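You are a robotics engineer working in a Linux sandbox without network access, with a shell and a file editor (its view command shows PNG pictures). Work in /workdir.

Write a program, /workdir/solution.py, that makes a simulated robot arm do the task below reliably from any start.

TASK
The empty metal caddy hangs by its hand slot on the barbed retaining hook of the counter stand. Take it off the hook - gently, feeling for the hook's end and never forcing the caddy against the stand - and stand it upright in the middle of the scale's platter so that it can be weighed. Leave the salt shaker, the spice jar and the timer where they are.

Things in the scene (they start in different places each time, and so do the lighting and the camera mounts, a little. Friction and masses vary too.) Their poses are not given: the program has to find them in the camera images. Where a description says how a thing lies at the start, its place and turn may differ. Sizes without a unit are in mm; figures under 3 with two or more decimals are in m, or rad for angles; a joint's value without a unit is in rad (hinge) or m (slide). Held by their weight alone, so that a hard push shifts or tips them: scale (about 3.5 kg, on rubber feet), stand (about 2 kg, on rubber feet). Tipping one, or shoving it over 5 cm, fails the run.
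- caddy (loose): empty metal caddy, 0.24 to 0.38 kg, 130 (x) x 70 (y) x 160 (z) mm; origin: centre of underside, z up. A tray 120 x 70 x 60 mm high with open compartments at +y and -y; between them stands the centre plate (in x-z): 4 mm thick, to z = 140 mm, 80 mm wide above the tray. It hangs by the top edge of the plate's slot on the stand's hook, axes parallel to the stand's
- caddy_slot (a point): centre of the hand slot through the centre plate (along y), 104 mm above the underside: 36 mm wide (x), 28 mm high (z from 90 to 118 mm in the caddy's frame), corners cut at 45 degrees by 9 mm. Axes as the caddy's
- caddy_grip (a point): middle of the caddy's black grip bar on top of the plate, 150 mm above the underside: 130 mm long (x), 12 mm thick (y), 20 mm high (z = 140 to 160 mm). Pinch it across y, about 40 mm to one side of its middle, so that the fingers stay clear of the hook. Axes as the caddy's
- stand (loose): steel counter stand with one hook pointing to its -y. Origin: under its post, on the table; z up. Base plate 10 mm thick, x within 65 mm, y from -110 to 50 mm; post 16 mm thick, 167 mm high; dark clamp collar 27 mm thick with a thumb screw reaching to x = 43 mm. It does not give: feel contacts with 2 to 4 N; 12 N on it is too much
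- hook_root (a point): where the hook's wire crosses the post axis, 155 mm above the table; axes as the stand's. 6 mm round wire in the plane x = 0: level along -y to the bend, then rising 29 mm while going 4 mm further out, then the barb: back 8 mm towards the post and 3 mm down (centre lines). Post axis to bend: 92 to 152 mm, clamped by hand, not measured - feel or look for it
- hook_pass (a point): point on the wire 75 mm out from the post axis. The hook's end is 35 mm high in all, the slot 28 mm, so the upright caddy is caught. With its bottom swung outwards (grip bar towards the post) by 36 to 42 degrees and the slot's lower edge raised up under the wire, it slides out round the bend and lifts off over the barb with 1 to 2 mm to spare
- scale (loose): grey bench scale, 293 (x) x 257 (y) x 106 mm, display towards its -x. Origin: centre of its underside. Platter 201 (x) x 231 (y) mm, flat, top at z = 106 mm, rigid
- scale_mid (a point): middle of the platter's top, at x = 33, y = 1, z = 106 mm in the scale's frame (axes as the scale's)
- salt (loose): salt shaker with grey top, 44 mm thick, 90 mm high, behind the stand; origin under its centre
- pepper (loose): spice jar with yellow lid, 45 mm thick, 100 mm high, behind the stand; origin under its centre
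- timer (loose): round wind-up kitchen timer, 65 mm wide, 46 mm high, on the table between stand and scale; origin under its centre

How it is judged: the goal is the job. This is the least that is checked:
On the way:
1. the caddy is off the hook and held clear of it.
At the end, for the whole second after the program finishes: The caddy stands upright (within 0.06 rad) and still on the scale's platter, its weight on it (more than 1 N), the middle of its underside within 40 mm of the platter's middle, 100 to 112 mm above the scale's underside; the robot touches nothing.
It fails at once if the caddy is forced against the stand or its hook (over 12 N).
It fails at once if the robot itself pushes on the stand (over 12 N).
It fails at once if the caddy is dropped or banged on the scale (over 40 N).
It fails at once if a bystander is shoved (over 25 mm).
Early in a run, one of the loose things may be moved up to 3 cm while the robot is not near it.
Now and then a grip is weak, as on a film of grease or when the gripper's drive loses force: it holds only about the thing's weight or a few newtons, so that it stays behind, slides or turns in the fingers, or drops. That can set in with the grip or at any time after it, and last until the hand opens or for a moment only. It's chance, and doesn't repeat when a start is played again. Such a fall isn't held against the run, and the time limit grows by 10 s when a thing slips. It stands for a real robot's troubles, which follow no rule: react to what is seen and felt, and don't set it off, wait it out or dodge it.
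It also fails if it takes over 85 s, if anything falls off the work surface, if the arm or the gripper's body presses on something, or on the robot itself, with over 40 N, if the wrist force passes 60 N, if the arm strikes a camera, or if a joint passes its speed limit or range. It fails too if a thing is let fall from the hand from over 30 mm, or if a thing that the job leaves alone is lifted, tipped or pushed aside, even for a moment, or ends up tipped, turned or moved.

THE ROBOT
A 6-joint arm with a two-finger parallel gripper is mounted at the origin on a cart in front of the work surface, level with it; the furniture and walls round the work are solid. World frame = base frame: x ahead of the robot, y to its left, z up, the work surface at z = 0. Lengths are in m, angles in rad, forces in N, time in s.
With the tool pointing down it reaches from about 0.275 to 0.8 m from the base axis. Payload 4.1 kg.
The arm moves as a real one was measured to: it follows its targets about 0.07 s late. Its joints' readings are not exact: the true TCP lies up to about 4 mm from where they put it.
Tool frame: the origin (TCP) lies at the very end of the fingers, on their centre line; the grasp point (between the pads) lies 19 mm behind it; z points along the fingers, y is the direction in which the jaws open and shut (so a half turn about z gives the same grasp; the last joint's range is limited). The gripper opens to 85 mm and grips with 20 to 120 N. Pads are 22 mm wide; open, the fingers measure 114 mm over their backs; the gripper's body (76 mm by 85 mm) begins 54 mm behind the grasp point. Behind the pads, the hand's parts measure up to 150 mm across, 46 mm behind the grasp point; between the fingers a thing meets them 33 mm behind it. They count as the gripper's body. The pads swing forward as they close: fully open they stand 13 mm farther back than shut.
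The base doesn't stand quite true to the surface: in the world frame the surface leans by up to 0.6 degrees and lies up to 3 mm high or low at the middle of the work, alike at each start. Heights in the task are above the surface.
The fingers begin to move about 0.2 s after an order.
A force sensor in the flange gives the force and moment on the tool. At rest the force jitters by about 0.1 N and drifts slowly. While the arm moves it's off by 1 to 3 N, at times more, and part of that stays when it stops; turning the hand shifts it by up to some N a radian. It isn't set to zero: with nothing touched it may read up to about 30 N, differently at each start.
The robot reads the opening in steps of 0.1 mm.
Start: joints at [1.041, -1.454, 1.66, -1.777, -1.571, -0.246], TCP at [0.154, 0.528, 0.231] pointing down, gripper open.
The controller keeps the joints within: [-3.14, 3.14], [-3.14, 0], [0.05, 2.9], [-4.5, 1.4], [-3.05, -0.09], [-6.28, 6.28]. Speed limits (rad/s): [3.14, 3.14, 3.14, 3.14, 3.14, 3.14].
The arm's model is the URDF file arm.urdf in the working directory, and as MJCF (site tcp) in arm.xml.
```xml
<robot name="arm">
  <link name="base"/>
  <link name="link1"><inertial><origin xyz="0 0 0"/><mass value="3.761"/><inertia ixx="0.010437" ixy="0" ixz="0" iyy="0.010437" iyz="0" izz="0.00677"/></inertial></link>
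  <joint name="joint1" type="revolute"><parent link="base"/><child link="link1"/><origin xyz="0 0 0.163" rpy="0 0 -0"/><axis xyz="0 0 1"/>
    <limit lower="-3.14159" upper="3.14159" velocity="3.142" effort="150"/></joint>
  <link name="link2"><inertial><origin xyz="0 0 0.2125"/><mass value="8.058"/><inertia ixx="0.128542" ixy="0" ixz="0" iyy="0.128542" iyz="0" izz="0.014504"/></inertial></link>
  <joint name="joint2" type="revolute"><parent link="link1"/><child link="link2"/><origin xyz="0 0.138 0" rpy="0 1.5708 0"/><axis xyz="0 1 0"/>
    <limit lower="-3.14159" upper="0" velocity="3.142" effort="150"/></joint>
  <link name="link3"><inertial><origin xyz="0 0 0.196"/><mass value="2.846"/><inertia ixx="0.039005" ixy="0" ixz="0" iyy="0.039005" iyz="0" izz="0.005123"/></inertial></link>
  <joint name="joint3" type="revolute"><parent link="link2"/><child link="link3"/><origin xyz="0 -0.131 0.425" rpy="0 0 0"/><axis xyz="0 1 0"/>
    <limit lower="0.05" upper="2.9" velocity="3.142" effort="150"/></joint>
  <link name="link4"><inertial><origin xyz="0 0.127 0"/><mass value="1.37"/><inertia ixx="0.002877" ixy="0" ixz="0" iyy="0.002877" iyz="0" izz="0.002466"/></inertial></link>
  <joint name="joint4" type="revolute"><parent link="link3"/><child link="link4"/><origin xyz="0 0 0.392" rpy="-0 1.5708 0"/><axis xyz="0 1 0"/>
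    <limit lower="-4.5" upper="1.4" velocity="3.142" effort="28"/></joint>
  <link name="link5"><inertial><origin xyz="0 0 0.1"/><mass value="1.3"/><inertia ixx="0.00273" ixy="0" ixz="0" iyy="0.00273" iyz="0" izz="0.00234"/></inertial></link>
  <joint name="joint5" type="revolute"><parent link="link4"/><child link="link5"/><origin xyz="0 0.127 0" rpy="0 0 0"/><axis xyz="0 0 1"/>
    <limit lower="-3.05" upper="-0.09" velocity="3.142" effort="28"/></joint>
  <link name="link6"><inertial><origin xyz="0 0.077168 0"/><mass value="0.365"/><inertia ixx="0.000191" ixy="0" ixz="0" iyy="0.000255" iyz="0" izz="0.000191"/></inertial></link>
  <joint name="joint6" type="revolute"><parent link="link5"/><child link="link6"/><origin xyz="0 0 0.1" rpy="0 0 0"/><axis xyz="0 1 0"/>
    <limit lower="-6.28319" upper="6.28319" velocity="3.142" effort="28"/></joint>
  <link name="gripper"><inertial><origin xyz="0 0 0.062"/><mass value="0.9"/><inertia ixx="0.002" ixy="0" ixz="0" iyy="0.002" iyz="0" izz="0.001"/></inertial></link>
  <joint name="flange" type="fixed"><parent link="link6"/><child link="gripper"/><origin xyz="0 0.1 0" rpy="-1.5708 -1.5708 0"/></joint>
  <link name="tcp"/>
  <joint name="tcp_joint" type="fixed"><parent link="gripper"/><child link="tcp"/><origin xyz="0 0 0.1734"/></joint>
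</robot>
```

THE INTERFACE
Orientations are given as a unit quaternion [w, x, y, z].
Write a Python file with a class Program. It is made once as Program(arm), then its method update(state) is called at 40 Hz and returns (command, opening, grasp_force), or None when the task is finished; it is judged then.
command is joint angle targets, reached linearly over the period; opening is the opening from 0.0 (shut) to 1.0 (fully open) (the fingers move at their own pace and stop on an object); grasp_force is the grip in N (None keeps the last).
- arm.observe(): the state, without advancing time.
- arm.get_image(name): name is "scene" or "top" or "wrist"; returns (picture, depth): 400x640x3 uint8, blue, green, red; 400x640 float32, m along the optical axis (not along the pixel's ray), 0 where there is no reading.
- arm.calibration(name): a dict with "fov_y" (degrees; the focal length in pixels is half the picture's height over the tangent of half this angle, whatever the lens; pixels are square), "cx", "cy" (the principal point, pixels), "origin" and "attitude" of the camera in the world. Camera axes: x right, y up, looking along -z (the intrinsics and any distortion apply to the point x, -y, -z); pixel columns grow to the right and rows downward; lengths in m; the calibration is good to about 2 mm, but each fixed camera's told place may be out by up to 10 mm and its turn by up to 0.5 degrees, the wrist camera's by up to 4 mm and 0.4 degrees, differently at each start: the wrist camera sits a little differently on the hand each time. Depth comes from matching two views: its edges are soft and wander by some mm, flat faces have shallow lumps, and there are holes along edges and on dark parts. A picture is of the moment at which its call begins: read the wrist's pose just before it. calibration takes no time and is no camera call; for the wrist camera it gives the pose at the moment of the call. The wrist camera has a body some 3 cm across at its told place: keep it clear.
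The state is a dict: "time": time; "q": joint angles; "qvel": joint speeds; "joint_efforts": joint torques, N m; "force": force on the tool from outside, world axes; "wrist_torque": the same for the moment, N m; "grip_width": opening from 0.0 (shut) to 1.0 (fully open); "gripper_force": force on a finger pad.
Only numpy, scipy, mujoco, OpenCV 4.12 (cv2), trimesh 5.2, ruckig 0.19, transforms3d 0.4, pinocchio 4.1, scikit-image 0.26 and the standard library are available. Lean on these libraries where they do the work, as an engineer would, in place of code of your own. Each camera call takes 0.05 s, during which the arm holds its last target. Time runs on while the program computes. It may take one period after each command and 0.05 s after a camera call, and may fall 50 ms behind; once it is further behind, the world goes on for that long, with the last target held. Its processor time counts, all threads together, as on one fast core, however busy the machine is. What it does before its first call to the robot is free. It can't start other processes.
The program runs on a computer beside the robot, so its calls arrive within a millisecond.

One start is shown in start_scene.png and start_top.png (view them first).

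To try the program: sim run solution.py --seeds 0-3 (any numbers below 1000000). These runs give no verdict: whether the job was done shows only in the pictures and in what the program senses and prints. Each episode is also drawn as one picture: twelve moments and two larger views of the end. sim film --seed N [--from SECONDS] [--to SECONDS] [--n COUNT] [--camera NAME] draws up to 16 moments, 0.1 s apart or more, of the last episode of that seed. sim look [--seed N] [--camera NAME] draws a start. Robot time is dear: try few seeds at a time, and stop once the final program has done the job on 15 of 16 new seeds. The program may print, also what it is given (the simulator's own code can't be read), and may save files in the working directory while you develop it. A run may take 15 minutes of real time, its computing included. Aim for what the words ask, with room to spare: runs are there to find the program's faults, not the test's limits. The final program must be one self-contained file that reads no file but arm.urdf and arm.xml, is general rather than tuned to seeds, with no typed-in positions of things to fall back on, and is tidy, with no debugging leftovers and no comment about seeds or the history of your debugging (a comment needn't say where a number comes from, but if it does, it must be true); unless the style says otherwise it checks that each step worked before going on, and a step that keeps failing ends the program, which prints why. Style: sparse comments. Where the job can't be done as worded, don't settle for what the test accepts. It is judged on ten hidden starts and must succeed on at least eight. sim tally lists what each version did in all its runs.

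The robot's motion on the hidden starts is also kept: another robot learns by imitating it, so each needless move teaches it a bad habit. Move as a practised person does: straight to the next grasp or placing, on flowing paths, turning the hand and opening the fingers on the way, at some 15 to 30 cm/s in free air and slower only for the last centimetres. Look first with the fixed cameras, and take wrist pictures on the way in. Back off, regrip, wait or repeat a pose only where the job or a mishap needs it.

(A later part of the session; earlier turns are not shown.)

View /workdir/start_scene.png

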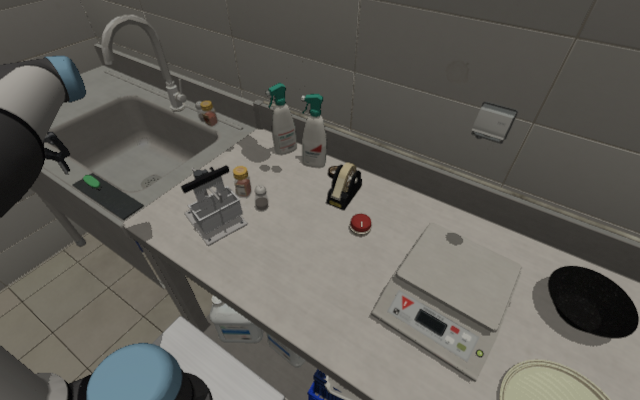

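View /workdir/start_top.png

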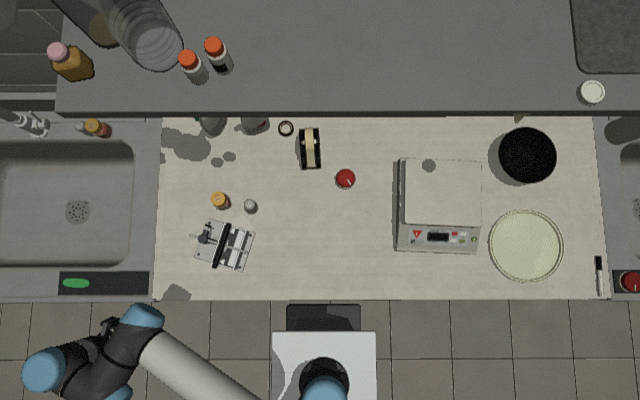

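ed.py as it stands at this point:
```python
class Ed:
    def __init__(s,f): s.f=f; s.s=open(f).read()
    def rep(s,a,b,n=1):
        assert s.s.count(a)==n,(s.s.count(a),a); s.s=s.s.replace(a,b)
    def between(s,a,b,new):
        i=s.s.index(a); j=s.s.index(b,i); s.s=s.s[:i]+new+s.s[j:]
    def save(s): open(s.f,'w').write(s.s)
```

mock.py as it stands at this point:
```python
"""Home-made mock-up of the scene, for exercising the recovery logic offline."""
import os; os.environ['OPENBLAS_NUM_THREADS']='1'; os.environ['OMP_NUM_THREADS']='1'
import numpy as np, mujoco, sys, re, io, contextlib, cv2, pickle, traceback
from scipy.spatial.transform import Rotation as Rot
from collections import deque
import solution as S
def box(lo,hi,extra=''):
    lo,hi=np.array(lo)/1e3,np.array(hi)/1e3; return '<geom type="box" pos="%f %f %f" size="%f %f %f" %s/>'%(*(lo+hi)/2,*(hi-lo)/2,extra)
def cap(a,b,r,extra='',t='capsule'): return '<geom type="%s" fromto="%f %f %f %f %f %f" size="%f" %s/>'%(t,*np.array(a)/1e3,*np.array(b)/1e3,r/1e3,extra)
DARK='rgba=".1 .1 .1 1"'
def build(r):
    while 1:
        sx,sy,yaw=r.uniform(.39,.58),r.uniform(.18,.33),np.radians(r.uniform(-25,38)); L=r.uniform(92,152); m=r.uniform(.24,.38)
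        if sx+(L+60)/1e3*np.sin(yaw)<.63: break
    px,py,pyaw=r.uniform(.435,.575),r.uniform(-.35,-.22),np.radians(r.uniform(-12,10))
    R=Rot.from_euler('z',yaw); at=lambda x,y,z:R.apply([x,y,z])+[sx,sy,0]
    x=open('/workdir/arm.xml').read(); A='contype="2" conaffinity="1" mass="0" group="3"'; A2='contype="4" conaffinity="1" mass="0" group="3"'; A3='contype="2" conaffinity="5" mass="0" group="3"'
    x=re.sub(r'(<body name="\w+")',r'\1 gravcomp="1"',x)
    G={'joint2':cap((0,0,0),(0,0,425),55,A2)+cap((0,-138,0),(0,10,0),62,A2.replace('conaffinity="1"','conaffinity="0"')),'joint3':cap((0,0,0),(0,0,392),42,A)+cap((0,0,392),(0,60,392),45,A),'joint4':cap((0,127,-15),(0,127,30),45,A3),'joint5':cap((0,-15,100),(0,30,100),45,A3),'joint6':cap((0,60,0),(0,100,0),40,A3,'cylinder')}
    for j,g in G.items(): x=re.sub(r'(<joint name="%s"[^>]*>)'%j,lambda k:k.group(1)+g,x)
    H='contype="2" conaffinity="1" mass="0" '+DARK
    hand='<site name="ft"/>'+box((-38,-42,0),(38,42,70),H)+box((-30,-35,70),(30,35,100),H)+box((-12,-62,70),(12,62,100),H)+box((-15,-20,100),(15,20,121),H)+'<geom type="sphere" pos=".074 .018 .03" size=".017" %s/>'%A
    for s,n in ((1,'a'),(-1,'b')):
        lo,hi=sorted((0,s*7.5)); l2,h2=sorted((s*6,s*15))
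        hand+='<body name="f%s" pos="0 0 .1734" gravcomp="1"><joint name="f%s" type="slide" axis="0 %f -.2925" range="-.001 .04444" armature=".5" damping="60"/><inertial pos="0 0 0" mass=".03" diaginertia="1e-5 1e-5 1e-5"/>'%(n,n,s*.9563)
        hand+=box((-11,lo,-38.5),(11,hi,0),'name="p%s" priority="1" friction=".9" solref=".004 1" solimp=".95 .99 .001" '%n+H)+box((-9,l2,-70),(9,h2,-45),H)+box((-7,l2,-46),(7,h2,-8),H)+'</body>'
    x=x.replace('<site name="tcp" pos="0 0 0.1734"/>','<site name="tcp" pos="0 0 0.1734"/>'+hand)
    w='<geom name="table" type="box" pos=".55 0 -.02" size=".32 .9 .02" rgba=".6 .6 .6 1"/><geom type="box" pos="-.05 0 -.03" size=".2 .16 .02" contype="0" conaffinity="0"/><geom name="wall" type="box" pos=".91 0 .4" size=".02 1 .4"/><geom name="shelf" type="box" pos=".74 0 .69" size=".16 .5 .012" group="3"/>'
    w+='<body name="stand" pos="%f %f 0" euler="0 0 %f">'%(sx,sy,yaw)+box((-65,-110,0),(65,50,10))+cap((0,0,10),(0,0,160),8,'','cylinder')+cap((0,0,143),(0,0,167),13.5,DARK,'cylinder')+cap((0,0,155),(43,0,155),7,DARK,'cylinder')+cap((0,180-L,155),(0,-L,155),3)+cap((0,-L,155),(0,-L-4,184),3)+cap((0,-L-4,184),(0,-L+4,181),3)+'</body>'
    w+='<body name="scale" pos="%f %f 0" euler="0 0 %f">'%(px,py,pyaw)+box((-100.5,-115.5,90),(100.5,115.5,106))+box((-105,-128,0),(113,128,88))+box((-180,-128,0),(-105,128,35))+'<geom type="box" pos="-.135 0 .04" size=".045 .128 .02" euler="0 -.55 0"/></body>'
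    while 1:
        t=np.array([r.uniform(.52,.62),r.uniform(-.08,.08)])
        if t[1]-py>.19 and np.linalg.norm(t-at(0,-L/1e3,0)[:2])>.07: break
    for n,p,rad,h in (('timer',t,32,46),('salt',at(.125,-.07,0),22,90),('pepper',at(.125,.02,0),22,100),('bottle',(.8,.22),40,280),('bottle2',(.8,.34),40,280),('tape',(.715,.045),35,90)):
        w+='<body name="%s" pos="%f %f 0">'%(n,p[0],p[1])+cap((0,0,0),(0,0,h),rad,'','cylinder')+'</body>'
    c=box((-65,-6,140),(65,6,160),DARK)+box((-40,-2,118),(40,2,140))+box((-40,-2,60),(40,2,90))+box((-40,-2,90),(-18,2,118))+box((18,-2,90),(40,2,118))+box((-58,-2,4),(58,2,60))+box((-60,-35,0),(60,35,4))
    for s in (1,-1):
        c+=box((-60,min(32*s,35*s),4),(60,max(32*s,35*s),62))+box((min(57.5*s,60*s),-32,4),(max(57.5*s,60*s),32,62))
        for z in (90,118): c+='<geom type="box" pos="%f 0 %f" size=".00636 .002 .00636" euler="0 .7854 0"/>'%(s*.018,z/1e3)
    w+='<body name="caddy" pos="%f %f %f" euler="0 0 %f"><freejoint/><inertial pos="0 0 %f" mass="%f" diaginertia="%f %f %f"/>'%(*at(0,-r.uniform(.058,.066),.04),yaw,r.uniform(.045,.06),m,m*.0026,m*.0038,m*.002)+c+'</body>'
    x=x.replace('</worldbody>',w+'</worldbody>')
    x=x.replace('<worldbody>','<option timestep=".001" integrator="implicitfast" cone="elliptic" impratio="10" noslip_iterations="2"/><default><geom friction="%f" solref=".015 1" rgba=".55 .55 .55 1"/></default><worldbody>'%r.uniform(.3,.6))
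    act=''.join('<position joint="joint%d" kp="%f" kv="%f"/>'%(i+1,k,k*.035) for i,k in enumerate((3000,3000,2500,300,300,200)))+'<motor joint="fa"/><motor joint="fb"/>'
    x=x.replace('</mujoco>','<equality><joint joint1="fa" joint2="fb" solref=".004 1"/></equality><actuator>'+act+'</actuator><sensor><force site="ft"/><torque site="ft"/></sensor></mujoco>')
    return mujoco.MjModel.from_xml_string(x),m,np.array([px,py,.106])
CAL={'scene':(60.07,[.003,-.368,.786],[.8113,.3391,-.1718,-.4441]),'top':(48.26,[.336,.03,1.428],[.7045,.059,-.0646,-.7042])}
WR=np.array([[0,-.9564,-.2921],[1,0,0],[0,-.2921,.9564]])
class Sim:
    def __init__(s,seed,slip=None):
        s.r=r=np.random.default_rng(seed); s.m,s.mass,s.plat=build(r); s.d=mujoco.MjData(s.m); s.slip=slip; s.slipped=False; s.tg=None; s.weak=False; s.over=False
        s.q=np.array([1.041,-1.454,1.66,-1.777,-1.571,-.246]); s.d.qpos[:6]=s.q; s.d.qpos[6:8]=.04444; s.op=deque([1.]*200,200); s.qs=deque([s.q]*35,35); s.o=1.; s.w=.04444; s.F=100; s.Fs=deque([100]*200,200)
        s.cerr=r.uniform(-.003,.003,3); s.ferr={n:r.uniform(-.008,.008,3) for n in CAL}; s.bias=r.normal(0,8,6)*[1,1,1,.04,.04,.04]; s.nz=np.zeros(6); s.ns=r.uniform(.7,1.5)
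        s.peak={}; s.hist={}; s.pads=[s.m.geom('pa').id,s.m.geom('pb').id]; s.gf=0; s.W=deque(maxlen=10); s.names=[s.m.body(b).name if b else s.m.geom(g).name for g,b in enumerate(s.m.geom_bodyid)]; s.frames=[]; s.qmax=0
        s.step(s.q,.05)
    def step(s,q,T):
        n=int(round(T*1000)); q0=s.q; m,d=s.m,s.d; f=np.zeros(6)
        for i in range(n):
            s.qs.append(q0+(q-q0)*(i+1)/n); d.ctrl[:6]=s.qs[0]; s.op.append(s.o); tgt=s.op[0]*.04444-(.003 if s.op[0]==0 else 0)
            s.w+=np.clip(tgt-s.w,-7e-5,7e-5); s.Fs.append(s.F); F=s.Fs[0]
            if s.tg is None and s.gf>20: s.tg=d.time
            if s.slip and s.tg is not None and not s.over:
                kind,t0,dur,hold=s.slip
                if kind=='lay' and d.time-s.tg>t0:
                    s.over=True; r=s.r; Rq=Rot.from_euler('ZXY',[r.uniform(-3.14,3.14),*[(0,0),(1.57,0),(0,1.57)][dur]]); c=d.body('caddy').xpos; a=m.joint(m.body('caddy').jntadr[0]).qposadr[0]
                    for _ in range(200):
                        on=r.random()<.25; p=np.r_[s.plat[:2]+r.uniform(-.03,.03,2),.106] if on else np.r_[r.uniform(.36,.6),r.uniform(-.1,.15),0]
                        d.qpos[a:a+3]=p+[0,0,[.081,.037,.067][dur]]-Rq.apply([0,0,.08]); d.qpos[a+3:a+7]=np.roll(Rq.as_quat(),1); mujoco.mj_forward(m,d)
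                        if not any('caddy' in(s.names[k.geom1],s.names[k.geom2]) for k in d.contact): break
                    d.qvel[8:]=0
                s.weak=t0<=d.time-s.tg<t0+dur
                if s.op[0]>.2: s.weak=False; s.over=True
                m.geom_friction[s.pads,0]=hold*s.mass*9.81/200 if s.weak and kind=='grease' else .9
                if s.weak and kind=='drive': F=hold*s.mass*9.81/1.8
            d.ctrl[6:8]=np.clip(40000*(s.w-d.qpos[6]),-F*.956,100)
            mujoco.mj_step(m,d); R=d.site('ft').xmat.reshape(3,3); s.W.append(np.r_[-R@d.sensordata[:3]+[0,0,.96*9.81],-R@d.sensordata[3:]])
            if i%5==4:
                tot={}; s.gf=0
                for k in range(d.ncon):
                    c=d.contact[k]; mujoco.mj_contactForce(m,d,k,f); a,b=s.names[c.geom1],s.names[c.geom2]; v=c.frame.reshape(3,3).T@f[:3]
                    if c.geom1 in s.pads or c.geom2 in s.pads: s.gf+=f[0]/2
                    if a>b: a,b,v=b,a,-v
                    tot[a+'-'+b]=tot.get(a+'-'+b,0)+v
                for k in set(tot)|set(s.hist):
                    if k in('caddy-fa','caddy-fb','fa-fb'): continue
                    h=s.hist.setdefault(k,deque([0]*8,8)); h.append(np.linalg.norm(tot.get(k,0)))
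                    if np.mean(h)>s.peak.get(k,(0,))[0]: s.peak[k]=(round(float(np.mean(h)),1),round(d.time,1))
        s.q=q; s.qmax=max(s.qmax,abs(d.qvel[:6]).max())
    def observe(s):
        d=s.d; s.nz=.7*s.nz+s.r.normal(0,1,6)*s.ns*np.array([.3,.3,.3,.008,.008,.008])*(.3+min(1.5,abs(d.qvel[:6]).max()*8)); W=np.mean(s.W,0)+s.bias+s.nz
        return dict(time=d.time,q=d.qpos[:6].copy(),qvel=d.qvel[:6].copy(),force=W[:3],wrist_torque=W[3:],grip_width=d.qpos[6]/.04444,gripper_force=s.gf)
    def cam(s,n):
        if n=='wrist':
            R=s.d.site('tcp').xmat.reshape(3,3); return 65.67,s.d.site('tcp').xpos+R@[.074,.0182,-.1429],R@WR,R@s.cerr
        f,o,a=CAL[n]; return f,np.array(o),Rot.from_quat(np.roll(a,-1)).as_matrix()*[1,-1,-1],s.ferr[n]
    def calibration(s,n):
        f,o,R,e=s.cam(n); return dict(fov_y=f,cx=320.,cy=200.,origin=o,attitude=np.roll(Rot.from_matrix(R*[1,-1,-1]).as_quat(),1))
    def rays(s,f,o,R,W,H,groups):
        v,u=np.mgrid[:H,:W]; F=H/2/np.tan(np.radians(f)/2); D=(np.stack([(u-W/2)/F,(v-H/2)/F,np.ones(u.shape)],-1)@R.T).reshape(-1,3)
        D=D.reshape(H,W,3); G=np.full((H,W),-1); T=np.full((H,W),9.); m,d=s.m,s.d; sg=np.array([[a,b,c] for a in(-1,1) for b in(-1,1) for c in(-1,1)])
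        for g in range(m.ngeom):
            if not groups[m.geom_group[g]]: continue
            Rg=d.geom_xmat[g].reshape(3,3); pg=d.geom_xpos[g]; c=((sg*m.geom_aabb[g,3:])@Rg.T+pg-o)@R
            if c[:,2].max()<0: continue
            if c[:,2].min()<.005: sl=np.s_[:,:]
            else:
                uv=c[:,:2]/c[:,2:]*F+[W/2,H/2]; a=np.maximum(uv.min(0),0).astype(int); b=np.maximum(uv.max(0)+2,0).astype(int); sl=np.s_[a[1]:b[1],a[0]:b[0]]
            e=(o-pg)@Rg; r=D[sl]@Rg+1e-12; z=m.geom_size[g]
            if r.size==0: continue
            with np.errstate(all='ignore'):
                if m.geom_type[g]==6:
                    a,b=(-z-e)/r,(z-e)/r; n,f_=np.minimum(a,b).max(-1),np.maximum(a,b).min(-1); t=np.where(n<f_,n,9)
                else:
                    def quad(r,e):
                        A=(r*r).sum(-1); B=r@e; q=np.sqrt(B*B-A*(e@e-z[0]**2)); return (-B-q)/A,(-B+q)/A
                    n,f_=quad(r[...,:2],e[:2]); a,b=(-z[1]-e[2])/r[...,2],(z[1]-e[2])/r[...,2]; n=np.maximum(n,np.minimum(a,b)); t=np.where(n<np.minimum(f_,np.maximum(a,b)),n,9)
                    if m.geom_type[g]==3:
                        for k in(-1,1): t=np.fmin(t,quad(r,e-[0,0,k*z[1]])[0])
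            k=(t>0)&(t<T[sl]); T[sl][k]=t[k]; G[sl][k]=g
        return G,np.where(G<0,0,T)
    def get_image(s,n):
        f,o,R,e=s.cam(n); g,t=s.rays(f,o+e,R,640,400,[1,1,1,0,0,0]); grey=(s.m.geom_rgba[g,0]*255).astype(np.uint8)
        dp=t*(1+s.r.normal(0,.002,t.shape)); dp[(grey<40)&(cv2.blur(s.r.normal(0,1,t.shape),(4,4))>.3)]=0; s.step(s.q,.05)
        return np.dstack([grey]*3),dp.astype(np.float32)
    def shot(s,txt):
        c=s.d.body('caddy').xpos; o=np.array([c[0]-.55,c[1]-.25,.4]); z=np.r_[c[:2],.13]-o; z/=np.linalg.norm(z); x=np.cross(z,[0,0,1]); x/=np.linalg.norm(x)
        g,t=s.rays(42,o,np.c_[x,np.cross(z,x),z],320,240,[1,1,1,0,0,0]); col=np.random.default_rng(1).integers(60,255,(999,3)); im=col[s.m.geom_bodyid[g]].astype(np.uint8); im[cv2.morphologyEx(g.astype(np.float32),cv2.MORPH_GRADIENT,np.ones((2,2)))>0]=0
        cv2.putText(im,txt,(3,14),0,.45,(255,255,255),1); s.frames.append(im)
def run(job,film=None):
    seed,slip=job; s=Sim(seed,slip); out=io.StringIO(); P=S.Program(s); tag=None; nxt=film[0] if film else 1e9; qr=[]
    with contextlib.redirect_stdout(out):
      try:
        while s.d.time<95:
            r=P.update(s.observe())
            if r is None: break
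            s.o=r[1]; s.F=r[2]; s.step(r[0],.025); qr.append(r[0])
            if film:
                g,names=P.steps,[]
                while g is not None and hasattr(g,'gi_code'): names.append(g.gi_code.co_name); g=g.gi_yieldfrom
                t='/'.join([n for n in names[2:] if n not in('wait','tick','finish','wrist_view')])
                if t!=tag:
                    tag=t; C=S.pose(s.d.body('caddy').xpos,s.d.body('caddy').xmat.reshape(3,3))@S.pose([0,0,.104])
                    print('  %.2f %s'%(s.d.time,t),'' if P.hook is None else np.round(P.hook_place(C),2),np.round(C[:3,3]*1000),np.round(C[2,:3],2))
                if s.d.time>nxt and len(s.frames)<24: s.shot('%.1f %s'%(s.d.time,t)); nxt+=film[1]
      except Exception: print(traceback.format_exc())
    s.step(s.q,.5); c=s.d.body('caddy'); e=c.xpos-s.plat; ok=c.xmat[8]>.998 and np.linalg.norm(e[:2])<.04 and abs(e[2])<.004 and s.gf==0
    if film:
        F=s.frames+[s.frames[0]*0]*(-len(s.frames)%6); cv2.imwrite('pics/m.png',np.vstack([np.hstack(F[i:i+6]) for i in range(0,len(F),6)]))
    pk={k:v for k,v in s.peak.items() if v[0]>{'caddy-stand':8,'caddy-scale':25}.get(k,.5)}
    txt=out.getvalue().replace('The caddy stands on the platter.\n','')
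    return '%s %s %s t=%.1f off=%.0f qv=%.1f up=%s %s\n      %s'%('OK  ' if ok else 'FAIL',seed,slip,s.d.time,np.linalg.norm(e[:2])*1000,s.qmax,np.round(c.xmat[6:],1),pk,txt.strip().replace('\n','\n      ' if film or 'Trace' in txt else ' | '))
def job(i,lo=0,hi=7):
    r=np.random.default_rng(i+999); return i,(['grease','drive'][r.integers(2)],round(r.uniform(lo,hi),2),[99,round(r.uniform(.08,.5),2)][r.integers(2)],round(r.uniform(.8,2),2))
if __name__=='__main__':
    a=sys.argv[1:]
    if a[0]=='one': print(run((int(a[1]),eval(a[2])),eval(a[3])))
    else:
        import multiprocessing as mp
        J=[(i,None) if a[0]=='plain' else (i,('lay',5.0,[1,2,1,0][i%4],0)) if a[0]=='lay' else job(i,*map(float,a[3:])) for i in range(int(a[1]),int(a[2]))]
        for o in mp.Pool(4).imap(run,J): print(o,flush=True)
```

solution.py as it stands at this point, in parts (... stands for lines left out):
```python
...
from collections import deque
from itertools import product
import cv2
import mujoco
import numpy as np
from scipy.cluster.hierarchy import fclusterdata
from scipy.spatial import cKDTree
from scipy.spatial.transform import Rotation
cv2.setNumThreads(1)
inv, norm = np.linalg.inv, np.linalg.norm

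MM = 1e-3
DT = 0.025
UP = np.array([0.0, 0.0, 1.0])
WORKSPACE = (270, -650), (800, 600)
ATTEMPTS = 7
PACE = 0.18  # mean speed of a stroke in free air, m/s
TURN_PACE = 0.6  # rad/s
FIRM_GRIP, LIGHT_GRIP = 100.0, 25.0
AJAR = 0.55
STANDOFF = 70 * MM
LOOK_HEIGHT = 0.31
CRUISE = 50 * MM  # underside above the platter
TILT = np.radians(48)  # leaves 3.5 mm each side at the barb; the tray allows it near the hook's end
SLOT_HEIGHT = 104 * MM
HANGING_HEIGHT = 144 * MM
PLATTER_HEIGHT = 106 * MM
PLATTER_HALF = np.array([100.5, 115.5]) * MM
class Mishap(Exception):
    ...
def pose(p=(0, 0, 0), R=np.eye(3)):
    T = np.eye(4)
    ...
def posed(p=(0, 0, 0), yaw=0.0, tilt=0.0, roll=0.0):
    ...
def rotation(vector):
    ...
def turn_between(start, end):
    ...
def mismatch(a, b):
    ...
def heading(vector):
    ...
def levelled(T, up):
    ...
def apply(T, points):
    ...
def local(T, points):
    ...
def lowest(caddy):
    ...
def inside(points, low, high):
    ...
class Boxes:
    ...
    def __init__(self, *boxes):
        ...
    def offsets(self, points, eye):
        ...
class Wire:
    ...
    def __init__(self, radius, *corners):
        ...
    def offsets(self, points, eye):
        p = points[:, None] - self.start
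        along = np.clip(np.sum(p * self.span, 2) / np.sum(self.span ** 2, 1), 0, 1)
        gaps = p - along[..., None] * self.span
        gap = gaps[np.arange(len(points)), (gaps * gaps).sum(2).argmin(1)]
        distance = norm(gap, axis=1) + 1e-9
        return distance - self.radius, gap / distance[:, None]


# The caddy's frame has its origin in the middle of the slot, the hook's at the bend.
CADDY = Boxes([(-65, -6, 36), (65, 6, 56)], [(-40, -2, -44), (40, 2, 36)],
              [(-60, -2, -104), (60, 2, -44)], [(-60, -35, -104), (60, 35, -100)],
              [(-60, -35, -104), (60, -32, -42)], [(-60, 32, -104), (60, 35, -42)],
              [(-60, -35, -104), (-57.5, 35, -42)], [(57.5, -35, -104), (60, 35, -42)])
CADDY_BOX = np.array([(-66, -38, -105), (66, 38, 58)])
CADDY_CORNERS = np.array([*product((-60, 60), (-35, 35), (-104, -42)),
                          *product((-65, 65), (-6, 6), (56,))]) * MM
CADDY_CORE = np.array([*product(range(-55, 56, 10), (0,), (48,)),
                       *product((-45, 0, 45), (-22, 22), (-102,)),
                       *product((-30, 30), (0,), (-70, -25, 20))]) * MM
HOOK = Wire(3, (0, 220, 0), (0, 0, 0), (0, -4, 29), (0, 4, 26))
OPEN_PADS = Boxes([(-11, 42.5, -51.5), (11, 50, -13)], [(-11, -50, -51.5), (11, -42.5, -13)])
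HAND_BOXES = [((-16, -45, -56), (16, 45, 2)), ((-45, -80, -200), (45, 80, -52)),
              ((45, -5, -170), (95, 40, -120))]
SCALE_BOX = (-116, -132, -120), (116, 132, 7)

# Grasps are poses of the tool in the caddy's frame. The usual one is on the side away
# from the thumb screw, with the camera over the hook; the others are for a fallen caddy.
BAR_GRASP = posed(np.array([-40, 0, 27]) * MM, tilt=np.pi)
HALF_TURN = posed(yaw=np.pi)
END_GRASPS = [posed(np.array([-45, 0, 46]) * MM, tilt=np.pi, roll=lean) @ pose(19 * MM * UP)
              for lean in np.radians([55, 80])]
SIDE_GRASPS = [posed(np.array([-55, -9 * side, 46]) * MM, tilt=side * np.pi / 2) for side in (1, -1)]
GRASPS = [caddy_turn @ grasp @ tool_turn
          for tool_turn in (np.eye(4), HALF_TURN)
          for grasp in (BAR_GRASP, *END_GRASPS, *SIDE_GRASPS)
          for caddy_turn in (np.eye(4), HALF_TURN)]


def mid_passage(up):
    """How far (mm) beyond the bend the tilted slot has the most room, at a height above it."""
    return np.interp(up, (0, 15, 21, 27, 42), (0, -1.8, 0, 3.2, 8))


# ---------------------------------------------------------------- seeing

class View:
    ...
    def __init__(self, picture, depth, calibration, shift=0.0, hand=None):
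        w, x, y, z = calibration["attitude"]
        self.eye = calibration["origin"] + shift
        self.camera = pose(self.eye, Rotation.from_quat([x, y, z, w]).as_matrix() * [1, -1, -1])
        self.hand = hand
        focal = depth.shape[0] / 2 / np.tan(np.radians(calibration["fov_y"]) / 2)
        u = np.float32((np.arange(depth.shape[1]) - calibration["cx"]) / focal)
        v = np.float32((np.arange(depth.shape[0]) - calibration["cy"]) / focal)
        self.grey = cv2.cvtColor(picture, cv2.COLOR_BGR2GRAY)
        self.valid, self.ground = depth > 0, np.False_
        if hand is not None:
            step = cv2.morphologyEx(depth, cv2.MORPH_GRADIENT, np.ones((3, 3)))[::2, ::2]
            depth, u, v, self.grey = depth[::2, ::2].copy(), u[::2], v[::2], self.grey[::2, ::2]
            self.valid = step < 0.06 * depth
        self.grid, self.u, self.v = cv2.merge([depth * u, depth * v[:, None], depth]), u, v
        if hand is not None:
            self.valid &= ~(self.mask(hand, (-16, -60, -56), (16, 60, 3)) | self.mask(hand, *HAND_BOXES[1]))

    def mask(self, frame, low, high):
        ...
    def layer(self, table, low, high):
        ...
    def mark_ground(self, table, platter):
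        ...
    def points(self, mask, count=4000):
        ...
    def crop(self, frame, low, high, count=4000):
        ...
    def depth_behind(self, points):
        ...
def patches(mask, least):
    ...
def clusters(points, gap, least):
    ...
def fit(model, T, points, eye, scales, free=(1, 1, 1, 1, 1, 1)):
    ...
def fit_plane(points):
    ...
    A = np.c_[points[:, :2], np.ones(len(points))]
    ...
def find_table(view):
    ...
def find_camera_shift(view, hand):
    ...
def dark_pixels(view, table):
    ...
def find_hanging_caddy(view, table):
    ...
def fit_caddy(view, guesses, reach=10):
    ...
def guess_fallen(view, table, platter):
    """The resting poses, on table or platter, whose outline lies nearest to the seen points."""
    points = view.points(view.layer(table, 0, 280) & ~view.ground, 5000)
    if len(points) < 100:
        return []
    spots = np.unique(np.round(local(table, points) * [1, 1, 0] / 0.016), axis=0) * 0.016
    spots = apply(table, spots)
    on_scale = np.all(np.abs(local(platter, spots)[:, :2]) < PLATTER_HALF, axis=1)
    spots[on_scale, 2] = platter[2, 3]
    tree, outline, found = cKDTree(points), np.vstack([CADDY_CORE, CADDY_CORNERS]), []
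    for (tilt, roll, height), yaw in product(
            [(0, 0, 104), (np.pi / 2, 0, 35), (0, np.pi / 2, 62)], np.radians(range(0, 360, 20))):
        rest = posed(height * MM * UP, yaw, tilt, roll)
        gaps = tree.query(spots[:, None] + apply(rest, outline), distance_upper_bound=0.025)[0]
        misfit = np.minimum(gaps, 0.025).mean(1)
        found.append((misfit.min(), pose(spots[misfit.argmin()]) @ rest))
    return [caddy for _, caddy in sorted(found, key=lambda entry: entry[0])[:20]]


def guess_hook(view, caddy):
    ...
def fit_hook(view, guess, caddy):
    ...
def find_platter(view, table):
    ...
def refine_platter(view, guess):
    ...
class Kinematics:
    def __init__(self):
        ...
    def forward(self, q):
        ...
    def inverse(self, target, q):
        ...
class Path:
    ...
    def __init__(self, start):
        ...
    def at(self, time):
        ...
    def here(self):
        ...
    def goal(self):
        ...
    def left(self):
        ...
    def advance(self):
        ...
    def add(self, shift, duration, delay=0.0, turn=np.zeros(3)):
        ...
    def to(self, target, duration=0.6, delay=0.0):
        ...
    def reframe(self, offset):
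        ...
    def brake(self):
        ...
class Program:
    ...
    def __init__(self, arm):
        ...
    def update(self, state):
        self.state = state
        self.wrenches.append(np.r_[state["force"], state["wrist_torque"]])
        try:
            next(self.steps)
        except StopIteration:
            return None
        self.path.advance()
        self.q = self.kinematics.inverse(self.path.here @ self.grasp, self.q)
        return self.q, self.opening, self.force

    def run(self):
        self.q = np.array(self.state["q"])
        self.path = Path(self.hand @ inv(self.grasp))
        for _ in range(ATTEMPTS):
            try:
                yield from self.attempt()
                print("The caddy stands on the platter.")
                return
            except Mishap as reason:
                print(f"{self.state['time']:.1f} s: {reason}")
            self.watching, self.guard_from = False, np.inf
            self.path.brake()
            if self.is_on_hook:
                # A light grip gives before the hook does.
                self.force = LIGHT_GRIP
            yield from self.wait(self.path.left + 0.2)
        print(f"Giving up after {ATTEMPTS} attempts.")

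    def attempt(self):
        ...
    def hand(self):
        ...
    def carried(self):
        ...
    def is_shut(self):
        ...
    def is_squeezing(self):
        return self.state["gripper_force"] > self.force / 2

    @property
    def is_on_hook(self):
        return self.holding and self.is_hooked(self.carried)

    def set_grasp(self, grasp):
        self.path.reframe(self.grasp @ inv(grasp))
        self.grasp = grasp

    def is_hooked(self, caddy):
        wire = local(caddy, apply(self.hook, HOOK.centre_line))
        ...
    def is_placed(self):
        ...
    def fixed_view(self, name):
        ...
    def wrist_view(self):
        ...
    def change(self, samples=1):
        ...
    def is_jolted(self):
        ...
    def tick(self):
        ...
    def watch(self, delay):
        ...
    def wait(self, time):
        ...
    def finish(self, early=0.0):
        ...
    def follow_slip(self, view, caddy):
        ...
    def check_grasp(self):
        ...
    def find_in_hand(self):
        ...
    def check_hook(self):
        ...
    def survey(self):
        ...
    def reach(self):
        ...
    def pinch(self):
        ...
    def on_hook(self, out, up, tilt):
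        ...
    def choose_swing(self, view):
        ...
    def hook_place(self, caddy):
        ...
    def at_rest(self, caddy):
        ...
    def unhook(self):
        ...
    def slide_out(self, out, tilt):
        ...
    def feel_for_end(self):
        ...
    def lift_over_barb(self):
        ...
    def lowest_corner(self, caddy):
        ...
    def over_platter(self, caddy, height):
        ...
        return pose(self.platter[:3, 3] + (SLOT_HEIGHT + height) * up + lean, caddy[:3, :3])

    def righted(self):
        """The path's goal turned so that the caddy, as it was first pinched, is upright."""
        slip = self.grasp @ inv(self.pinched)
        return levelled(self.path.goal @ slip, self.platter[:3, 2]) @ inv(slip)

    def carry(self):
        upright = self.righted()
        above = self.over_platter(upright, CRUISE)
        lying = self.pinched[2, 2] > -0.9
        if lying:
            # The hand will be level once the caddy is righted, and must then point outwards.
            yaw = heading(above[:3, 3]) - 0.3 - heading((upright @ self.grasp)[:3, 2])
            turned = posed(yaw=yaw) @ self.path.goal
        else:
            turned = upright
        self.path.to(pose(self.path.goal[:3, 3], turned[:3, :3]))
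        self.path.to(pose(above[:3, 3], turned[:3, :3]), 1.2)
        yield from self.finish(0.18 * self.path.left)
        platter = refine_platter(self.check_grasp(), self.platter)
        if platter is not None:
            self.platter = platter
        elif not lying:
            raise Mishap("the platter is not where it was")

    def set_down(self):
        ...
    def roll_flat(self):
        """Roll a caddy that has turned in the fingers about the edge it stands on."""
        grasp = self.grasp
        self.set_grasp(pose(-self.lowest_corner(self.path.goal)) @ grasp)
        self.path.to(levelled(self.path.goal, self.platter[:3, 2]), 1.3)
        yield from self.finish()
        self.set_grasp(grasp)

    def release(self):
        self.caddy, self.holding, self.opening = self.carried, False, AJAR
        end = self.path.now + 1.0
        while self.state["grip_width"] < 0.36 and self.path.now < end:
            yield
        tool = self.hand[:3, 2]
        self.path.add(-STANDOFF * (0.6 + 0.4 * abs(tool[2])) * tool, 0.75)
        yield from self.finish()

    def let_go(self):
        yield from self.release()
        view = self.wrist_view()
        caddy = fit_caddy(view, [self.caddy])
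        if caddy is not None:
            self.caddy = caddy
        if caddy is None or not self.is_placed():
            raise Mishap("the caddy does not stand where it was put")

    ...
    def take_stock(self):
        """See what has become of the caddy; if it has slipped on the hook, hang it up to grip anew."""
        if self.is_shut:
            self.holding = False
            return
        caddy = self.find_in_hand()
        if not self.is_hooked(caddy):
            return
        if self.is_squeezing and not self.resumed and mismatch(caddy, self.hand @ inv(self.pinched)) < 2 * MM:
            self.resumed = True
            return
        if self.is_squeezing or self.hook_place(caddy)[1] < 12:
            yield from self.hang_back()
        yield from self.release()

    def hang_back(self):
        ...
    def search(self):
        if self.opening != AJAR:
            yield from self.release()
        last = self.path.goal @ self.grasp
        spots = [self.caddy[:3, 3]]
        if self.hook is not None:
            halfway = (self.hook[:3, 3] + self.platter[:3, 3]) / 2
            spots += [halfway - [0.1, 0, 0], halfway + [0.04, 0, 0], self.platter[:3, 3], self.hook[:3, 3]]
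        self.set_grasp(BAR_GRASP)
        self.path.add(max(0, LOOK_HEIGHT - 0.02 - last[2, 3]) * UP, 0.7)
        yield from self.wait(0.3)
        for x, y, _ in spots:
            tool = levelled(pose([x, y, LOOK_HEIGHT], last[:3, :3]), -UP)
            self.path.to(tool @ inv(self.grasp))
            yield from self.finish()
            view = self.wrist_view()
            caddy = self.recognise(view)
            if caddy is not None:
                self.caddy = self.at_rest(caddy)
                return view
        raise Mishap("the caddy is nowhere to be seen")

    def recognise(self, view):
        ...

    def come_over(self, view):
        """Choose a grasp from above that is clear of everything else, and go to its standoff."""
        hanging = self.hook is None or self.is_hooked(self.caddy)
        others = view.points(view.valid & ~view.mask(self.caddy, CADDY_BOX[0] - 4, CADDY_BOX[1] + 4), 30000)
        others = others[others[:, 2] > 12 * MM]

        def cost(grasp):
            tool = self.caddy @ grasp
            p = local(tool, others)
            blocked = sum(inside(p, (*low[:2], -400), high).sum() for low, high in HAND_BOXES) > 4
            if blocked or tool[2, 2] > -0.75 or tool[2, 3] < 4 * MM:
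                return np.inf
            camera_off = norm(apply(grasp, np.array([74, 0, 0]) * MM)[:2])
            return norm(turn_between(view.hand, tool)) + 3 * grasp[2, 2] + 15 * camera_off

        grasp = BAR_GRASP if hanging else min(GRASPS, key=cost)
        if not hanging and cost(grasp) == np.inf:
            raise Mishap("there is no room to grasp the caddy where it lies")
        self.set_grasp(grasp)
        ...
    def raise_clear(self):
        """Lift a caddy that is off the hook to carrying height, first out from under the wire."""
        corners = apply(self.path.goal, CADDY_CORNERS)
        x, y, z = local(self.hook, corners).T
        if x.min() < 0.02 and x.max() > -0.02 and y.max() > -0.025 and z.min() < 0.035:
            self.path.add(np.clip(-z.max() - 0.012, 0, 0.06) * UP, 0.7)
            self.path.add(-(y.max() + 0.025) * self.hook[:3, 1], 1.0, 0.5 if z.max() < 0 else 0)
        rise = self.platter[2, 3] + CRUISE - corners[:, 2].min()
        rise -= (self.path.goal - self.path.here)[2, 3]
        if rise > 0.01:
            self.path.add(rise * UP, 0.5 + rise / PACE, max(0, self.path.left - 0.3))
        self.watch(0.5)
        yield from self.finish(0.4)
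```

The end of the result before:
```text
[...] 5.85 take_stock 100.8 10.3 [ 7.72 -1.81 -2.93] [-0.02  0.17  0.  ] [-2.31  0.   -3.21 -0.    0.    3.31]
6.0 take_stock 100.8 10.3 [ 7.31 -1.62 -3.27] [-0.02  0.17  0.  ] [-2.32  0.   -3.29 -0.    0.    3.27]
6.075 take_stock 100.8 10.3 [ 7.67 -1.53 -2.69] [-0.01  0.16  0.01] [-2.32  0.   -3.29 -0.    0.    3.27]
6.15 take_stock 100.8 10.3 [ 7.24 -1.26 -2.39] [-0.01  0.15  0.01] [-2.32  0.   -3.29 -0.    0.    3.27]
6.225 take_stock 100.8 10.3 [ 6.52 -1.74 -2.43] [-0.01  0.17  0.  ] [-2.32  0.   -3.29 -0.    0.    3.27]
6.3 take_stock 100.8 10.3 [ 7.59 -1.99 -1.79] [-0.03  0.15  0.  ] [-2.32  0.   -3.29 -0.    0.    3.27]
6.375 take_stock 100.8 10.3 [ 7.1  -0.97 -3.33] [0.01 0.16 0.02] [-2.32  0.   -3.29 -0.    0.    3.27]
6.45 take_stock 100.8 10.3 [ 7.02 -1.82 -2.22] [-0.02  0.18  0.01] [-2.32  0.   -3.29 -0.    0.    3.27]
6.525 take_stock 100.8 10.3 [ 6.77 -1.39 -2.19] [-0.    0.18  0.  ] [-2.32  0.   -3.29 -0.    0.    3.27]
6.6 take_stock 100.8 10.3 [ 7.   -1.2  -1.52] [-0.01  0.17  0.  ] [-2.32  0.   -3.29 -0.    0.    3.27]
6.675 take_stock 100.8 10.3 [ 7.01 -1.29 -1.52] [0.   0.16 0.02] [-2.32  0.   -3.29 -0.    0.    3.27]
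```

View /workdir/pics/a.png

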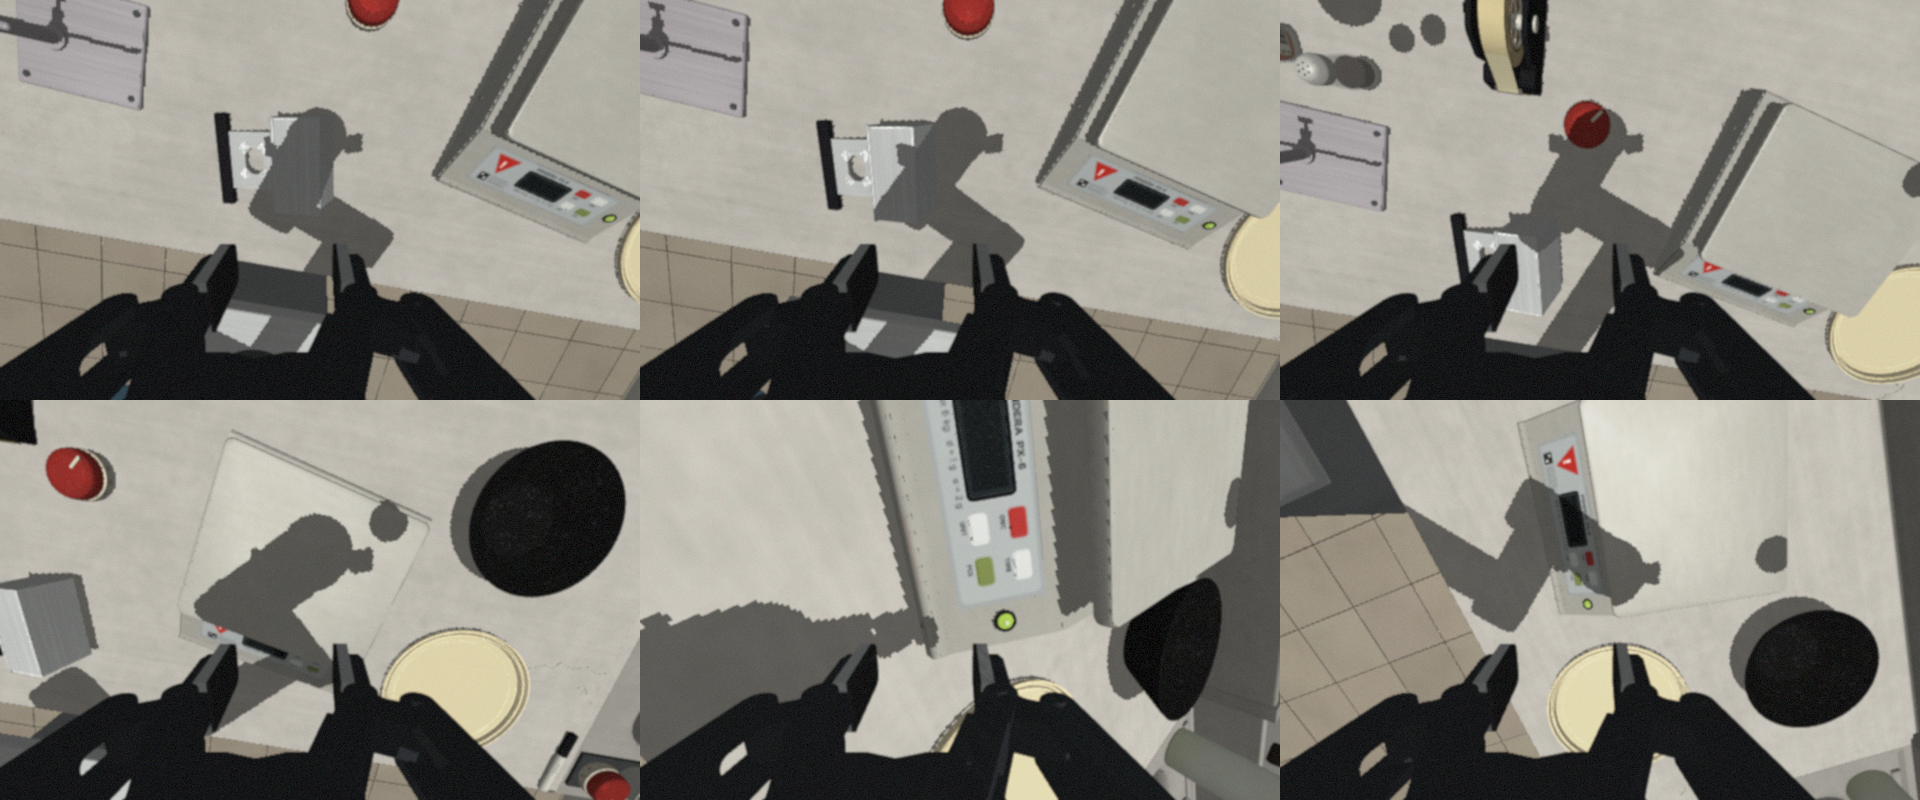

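```bash
cd /workdir; python3 - <<'E'
from ed import Ed
e=Ed('solution.py'); rep=e.rep; between=e.between
between("# Grasps are poses","\n\ndef mid_passage",'''# Grasps are poses of the tool in the caddy's frame. The usual one is on the side away from
# the thumb screw, with the camera over the hook. A caddy lying on its end is pinched near
# the bar's end; one lying on its side, across the plate's edges with the fingers wide open.
HALF_TURN = posed(yaw=np.pi)
BAR_GRASP = posed(np.array([-40, 0, 27]) * MM, tilt=np.pi)
END_GRASPS = [posed(np.array([-45, 0, 46]) * MM, tilt=np.pi, roll=lean) @ pose(19 * MM * UP)
              for lean in np.radians([55, 80])]
SIDE_GRASPS = [posed(-6 * MM * UP, np.pi / 2, np.pi, lean) @ pose(25 * MM * UP)
               for lean in np.radians([68, 82])]
GRASPS = [(side @ grasp, opening) for side in (np.eye(4), HALF_TURN) for grasp, opening in (
    *product((BAR_GRASP, *END_GRASPS), [AJAR]), *product(SIDE_GRASPS, [1.0]))]
''')
rep("SCALE_BOX = (-116, -132, -120), (116, 132, 7)","SCALE_BOX = (-185, -133, -120), (185, 133, 7)")
rep("HAND_BOXES = [((-16, -45, -56), (16, 45, 2))","HAND_BOXES = [((-16, -60, -56), (16, 60, 3))")
rep("~(self.mask(hand, (-16, -60, -56), (16, 60, 3)) | self.mask(hand, *HAND_BOXES[1]))","~(self.mask(hand, *HAND_BOXES[0]) | self.mask(hand, *HAND_BOXES[1]))")
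rep("[(0, 0, 104), (np.pi / 2, 0, 35), (0, np.pi / 2, 62)], np.radians(range(0, 360, 20))):\n        rest = posed(height * MM * UP, yaw, tilt, roll)","np.radians(RESTING_TURNS), np.radians(range(0, 360, 20))):\n        rest = posed(yaw=yaw, tilt=tilt, roll=roll)\n        rest = pose(-lowest(rest) * UP) @ rest")
rep("for (tilt, roll, height), yaw in product(\n            np.radians","for (tilt, roll), yaw in product(np.radians")
rep("HOOK = Wire(","RESTING_TURNS = (0, 0), (90, 0), (106, 0), (0, 88)  # tilt and roll, degrees\nHOOK = Wire(")
rep("ATTEMPTS = 7\n","ATTEMPTS = 7\nLAST_START = 65.0  # no new attempt after this time, s\nJOINT_SPEED = 2.6\nWRIST_REACH = 0.27, 0.73  # the wrist is 273 mm behind the TCP\n")
rep('''        self.q = self.kinematics.inverse(self.path.here @ self.grasp, self.q)
''','''        step = self.kinematics.inverse(self.path.here @ self.grasp, self.q) - self.q
        self.q = self.q + step / max(1, np.abs(step).max() / (JOINT_SPEED * DT))
''')
rep('''                print(f"{self.state['time']:.1f} s: {reason}")
''','''                trouble = str(reason)
                print(f"{self.state['time']:.1f} s: {trouble}")
''')
rep('''                # A light grip gives before the hook does.
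''','''                # If the fingers' drive comes back, it must not snap the caddy against the hook.
''')
rep('''        print(f"Giving up after {ATTEMPTS} attempts.")''','''            if self.state["time"] > LAST_START:
                break
        print(f"Giving up: {trouble}.")''')
rep("self.hand @ inv(self.pinched)) < 2 * MM","self.hand @ inv(self.pinched)) < 7 * MM")
between("    def carry(","        self.path.to(pose(above[:3, 3], turned",'''    def carry(self):
        turned = self.righted()
        above = self.over_platter(turned, CRUISE)
        lying = self.pinched[2, 2] > -0.9
        if lying:
            # The hand will lean far over once the caddy is righted, and must then point outwards.
            yaw = heading(above[:3, 3]) - 0.3 - heading((turned @ self.grasp)[:3, 2])
            turned = posed(yaw=yaw) @ self.path.goal
        self.path.to(pose(self.path.goal[:3, 3], turned[:3, :3]))
''')
between("    def release(","    def let_go(",'''    def release(self):
        width = self.state["grip_width"]
        self.caddy, self.holding = self.carried, False
        self.opening = AJAR if width < 0.4 else 1.0
        end = self.path.now + 1.0
        while self.state["grip_width"] < min(width + 0.22, 0.99) and self.path.now < end:
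            yield
        tool = self.hand[:3, 2]
        self.path.add(-STANDOFF * (0.6 + 0.4 * abs(tool[2])) * tool, 0.75)
        yield from self.finish()

''')
rep('''        if self.opening != AJAR:
''','''        if self.opening == 0:
''')
between("        def cost(grasp):","        self.set_grasp(grasp)\n        over",'''        def cost(option):
            grasp, opening = option
            tool = self.caddy @ grasp
            tips, wrist = apply(tool, np.outer([-13 * opening ** 2, -273], UP) * MM)
            p = local(tool, others)
            blocked = sum(inside(p, (*low[:2], -400), high).sum() for low, high in HAND_BOXES) > 4
            reachable = WRIST_REACH[0] < norm(wrist[:2]) < WRIST_REACH[1]
            if blocked or not reachable or tool[2, 2] > -0.72 or local(self.table, tips)[2] < 9 * MM:
                return np.inf
            return norm(turn_between(view.hand, tool)) + 3 * grasp[2, 2]

        grasp, opening = (BAR_GRASP, AJAR) if hanging else min(GRASPS, key=cost)
        if not hanging and cost((grasp, opening)) == np.inf:
            raise Mishap("there is no room to grasp the caddy where it lies")
        self.opening = opening
''')
between("        rise = self.platter[2, 3] + CRUISE","        self.watch(0.5)",'''        rise = self.platter[2, 3] + CRUISE - lowest(self.path.goal)
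        if self.pinched[2, 2] > -0.9:
            rise = self.platter[2, 3] + CRUISE + SLOT_HEIGHT - self.path.goal[2, 3]
        if rise > 0.01:
            self.path.add(rise * UP, 0.5 + rise / PACE, max(0, self.path.left - 0.3))
        if self.pinched[2, 2] > -0.9:
            plumb = levelled(self.path.goal @ self.grasp, -UP) @ inv(self.grasp)
            self.path.to(pose(self.path.goal[:3, 3], plumb[:3, :3]), 0.8, max(0, self.path.left - 0.6))
''')
e.s=e.s.replace("        lying = self.pinched[2, 2] > -0.9\n        if lying:","        if self.was_lying:").replace("elif not lying:","elif not self.was_lying:").replace("if self.pinched[2, 2] > -0.9:","if self.was_lying:")
rep('''    def set_grasp(self''','''    @property
    def was_lying(self):
        return self.pinched[2, 2] > -0.9

    def set_grasp(self''')
e.save()
e=Ed('mock.py'); e.rep("r.uniform(.045,.06),m","r.uniform(.058,.068),m"); e.save()
E
python3 - <<'E'
from solution import *
np.set_printoptions(precision=2,suppress=True)
for g in SIDE_GRASPS+END_GRASPS: print(g[:3]*[1,1,1,1000])
import pickle,ut
log,pics=pickle.load(open('data/r2296_7045.pkl','rb'))
for n,im,dp,c,st in [p for p in pics if p[0]=='wrist' and p[4]['time']>21][:8]:
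    H=pose(*ut.fk(st['q'])); v=View(im,dp,c,H[:3,:3]@log[-1]['shift'],H); P=Program(None); P.hook=log[-1]['hook']; P.platter=log[-1]['platter']; P.caddy=posed([.43,-.02,.099],.2,-.85)
    r=P.recognise(v); print(None if r is None else (r[:3,3]*1000,r[2,:3]))
E
python3 mock.py lay 100 128 | cut -c1-300 | paste - - | sed 's/\t */ || /'
```

```text
[[  0.     1.     0.     0.  ]
 [  0.37  -0.     0.93  23.18]
 [  0.93   0.    -0.37 -15.37]]
[[-0.    1.    0.    0.  ]
 [ 0.14 -0.    0.99 24.76]
 [ 0.99  0.   -0.14 -9.48]]
[[  0.57   0.     0.82 -29.44]
 [  0.    -1.    -0.    -0.  ]
 [  0.82   0.    -0.57  35.1 ]]
[[  0.17   0.     0.98 -26.29]
 [  0.    -1.    -0.    -0.  ]
 [  0.98   0.    -0.17  42.7 ]]
(array([413.14,  49.76,  23.2 ]), array([-0.  , -0.96, -0.28]))
(array([412.51,  49.58,  23.39]), array([-0.  , -0.96, -0.28]))
(array([413.44,  49.16,  23.55]), array([ 0.  , -0.96, -0.28]))
None
None
None
(array([411.97,  48.94,  23.06]), array([-0.  , -0.96, -0.29]))
(array([412.93,  49.48,  22.76]), array([-0.  , -0.96, -0.29]))
OK   100 ('lay', 5.0, 1, 0) t=22.5 off=0 qv=2.0 up=[-0.  0.  1.] {} || 9.0 s: the caddy slipped
OK   101 ('lay', 5.0, 2, 0) t=26.7 off=1 qv=1.8 up=[0. 0. 1.] {} || 8.9 s: the caddy slipped
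FAIL 102 ('lay', 5.0, 1, 0) t=17.8 off=224 qv=1.2 up=[-0.   1.  -0.3] {'caddy-table': (4.8, 8.7), 'caddy-timer': (1.3, 9.0)} || 8.6 s: the caddy slipped | 11.1 s: there is no room to grasp the caddy where it lies | 12.3 s: there is no room to grasp the caddy where it lies | 13.5 s: there is no room to grasp the caddy where it lies | 14.7 s: there is no room to grasp the caddy where it lies | 15.8 s: there is no room to
OK   103 ('lay', 5.0, 0, 0) t=22.2 off=1 qv=1.6 up=[-0.  0.  1.] {} || 8.8 s: the caddy slipped
OK   104 ('lay', 5.0, 1, 0) t=25.5 off=1 qv=1.9 up=[0. 0. 1.] {} || 8.9 s: the caddy slipped
OK   105 ('lay', 5.0, 2, 0) t=22.5 off=1 qv=1.7 up=[-0.  0.  1.] {'caddy-table': (5.2, 8.8)} || 8.7 s: the caddy slipped
OK   106 ('lay', 5.0, 1, 0) t=29.4 off=2 qv=2.1 up=[0. 0. 1.] {'caddy-table': (13.1, 18.3)} || 9.2 s: the caddy slipped
OK   107 ('lay', 5.0, 0, 0) t=20.3 off=1 qv=2.0 up=[0. 0. 1.] {'caddy-table': (4.0, 8.9)} || 8.9 s: the caddy slipped
OK   108 ('lay', 5.0, 1, 0) t=31.3 off=1 qv=2.0 up=[-0.  0.  1.] {'caddy-table': (9.6, 21.2)} || 8.8 s: the caddy slipped | 13.1 s: there is no room to grasp the caddy where it lies
OK   109 ('lay', 5.0, 2, 0) t=24.6 off=1 qv=1.7 up=[0. 0. 1.] {'caddy-table': (4.8, 8.8)} || 8.7 s: the caddy slipped
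OK   110 ('lay', 5.0, 1, 0) t=23.5 off=2 qv=2.0 up=[0. 0. 1.] {} || 9.1 s: the caddy slipped
OK   111 ('lay', 5.0, 0, 0) t=18.1 off=2 qv=1.6 up=[0. 0. 1.] {} || 8.9 s: the caddy slipped
OK   112 ('lay', 5.0, 1, 0) t=26.4 off=1 qv=2.1 up=[-0.  0.  1.] {} || 8.4 s: the caddy slipped
OK   113 ('lay', 5.0, 2, 0) t=26.3 off=1 qv=1.9 up=[-0.  0.  1.] {} || 8.7 s: the caddy slipped
OK   114 ('lay', 5.0, 1, 0) t=21.8 off=2 qv=1.9 up=[0. 0. 1.] {} || 9.1 s: the caddy slipped
OK   115 ('lay', 5.0, 0, 0) t=19.3 off=1 qv=1.1 up=[0. 0. 1.] {'caddy-table': (3.1, 8.9)} || 8.9 s: the caddy slipped
OK   116 ('lay', 5.0, 1, 0) t=22.8 off=2 qv=2.0 up=[0. 0. 1.] {'caddy-table': (9.0, 15.0)} || 8.5 s: the caddy slipped
OK   117 ('lay', 5.0, 2, 0) t=26.3 off=2 qv=1.7 up=[-0.  0.  1.] {'caddy-table': (5.2, 9.3)} || 9.3 s: the caddy slipped
FAIL 118 ('lay', 5.0, 1, 0) t=18.6 off=181 qv=1.1 up=[ 0.   1.  -0.3] {'caddy-table': (4.5, 8.9)} || 8.8 s: the caddy slipped | 11.3 s: there is no room to grasp the caddy where it lies | 13.1 s: there is no room to grasp the caddy where it lies | 14.3 s: there is no room to grasp the caddy where it lies | 15.5 s: there is no room to grasp the caddy where it lies | 16.7 s: there is no room to
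OK   119 ('lay', 5.0, 0, 0) t=21.9 off=1 qv=1.4 up=[0. 0. 1.] {'caddy-table': (5.0, 16.7)} || 8.9 s: the caddy slipped
FAIL 120 ('lay', 5.0, 1, 0) t=29.0 off=169 qv=1.4 up=[-0.  1. -0.] {'caddy-table': (9.2, 18.0), 'caddy-scale': (63.0, 21.0)} || 9.1 s: the caddy slipped | 19.3 s: something is in the way | 21.2 s: something is in the way | 23.0 s: something is in the way | 24.7 s: something is in the way | 26.5 s: something is in the way | 28.2 s: something is in the way | Giving up: something is in the way.
OK   121 ('lay', 5.0, 2, 0) t=27.7 off=2 qv=1.8 up=[-0.  0.  1.] {'caddy-table': (5.2, 9.1)} || 9.1 s: the caddy slipped
OK   122 ('lay', 5.0, 1, 0) t=23.4 off=1 qv=2.0 up=[0. 0. 1.] {'caddy-table': (10.4, 15.3)} || 9.2 s: the caddy slipped
OK   123 ('lay', 5.0, 0, 0) t=20.6 off=2 qv=1.6 up=[-0.  0.  1.] {'caddy-table': (9.2, 15.4)} || 9.1 s: the caddy slipped
OK   124 ('lay', 5.0, 1, 0) t=24.2 off=3 qv=1.9 up=[0. 0. 1.] {'caddy-table': (12.9, 15.9)} || 9.2 s: the caddy slipped
OK   125 ('lay', 5.0, 2, 0) t=21.7 off=2 qv=1.9 up=[0. 0. 1.] {'caddy-table': (4.5, 9.0)} || 9.0 s: the caddy slipped
OK   126 ('lay', 5.0, 1, 0) t=26.8 off=1 qv=1.9 up=[0. 0. 1.] {} || 8.8 s: the caddy slipped
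OK   127 ('lay', 5.0, 0, 0) t=11.8 off=7 qv=1.7 up=[0. 0. 1.] {} || 8.8 s: the caddy slipped
```

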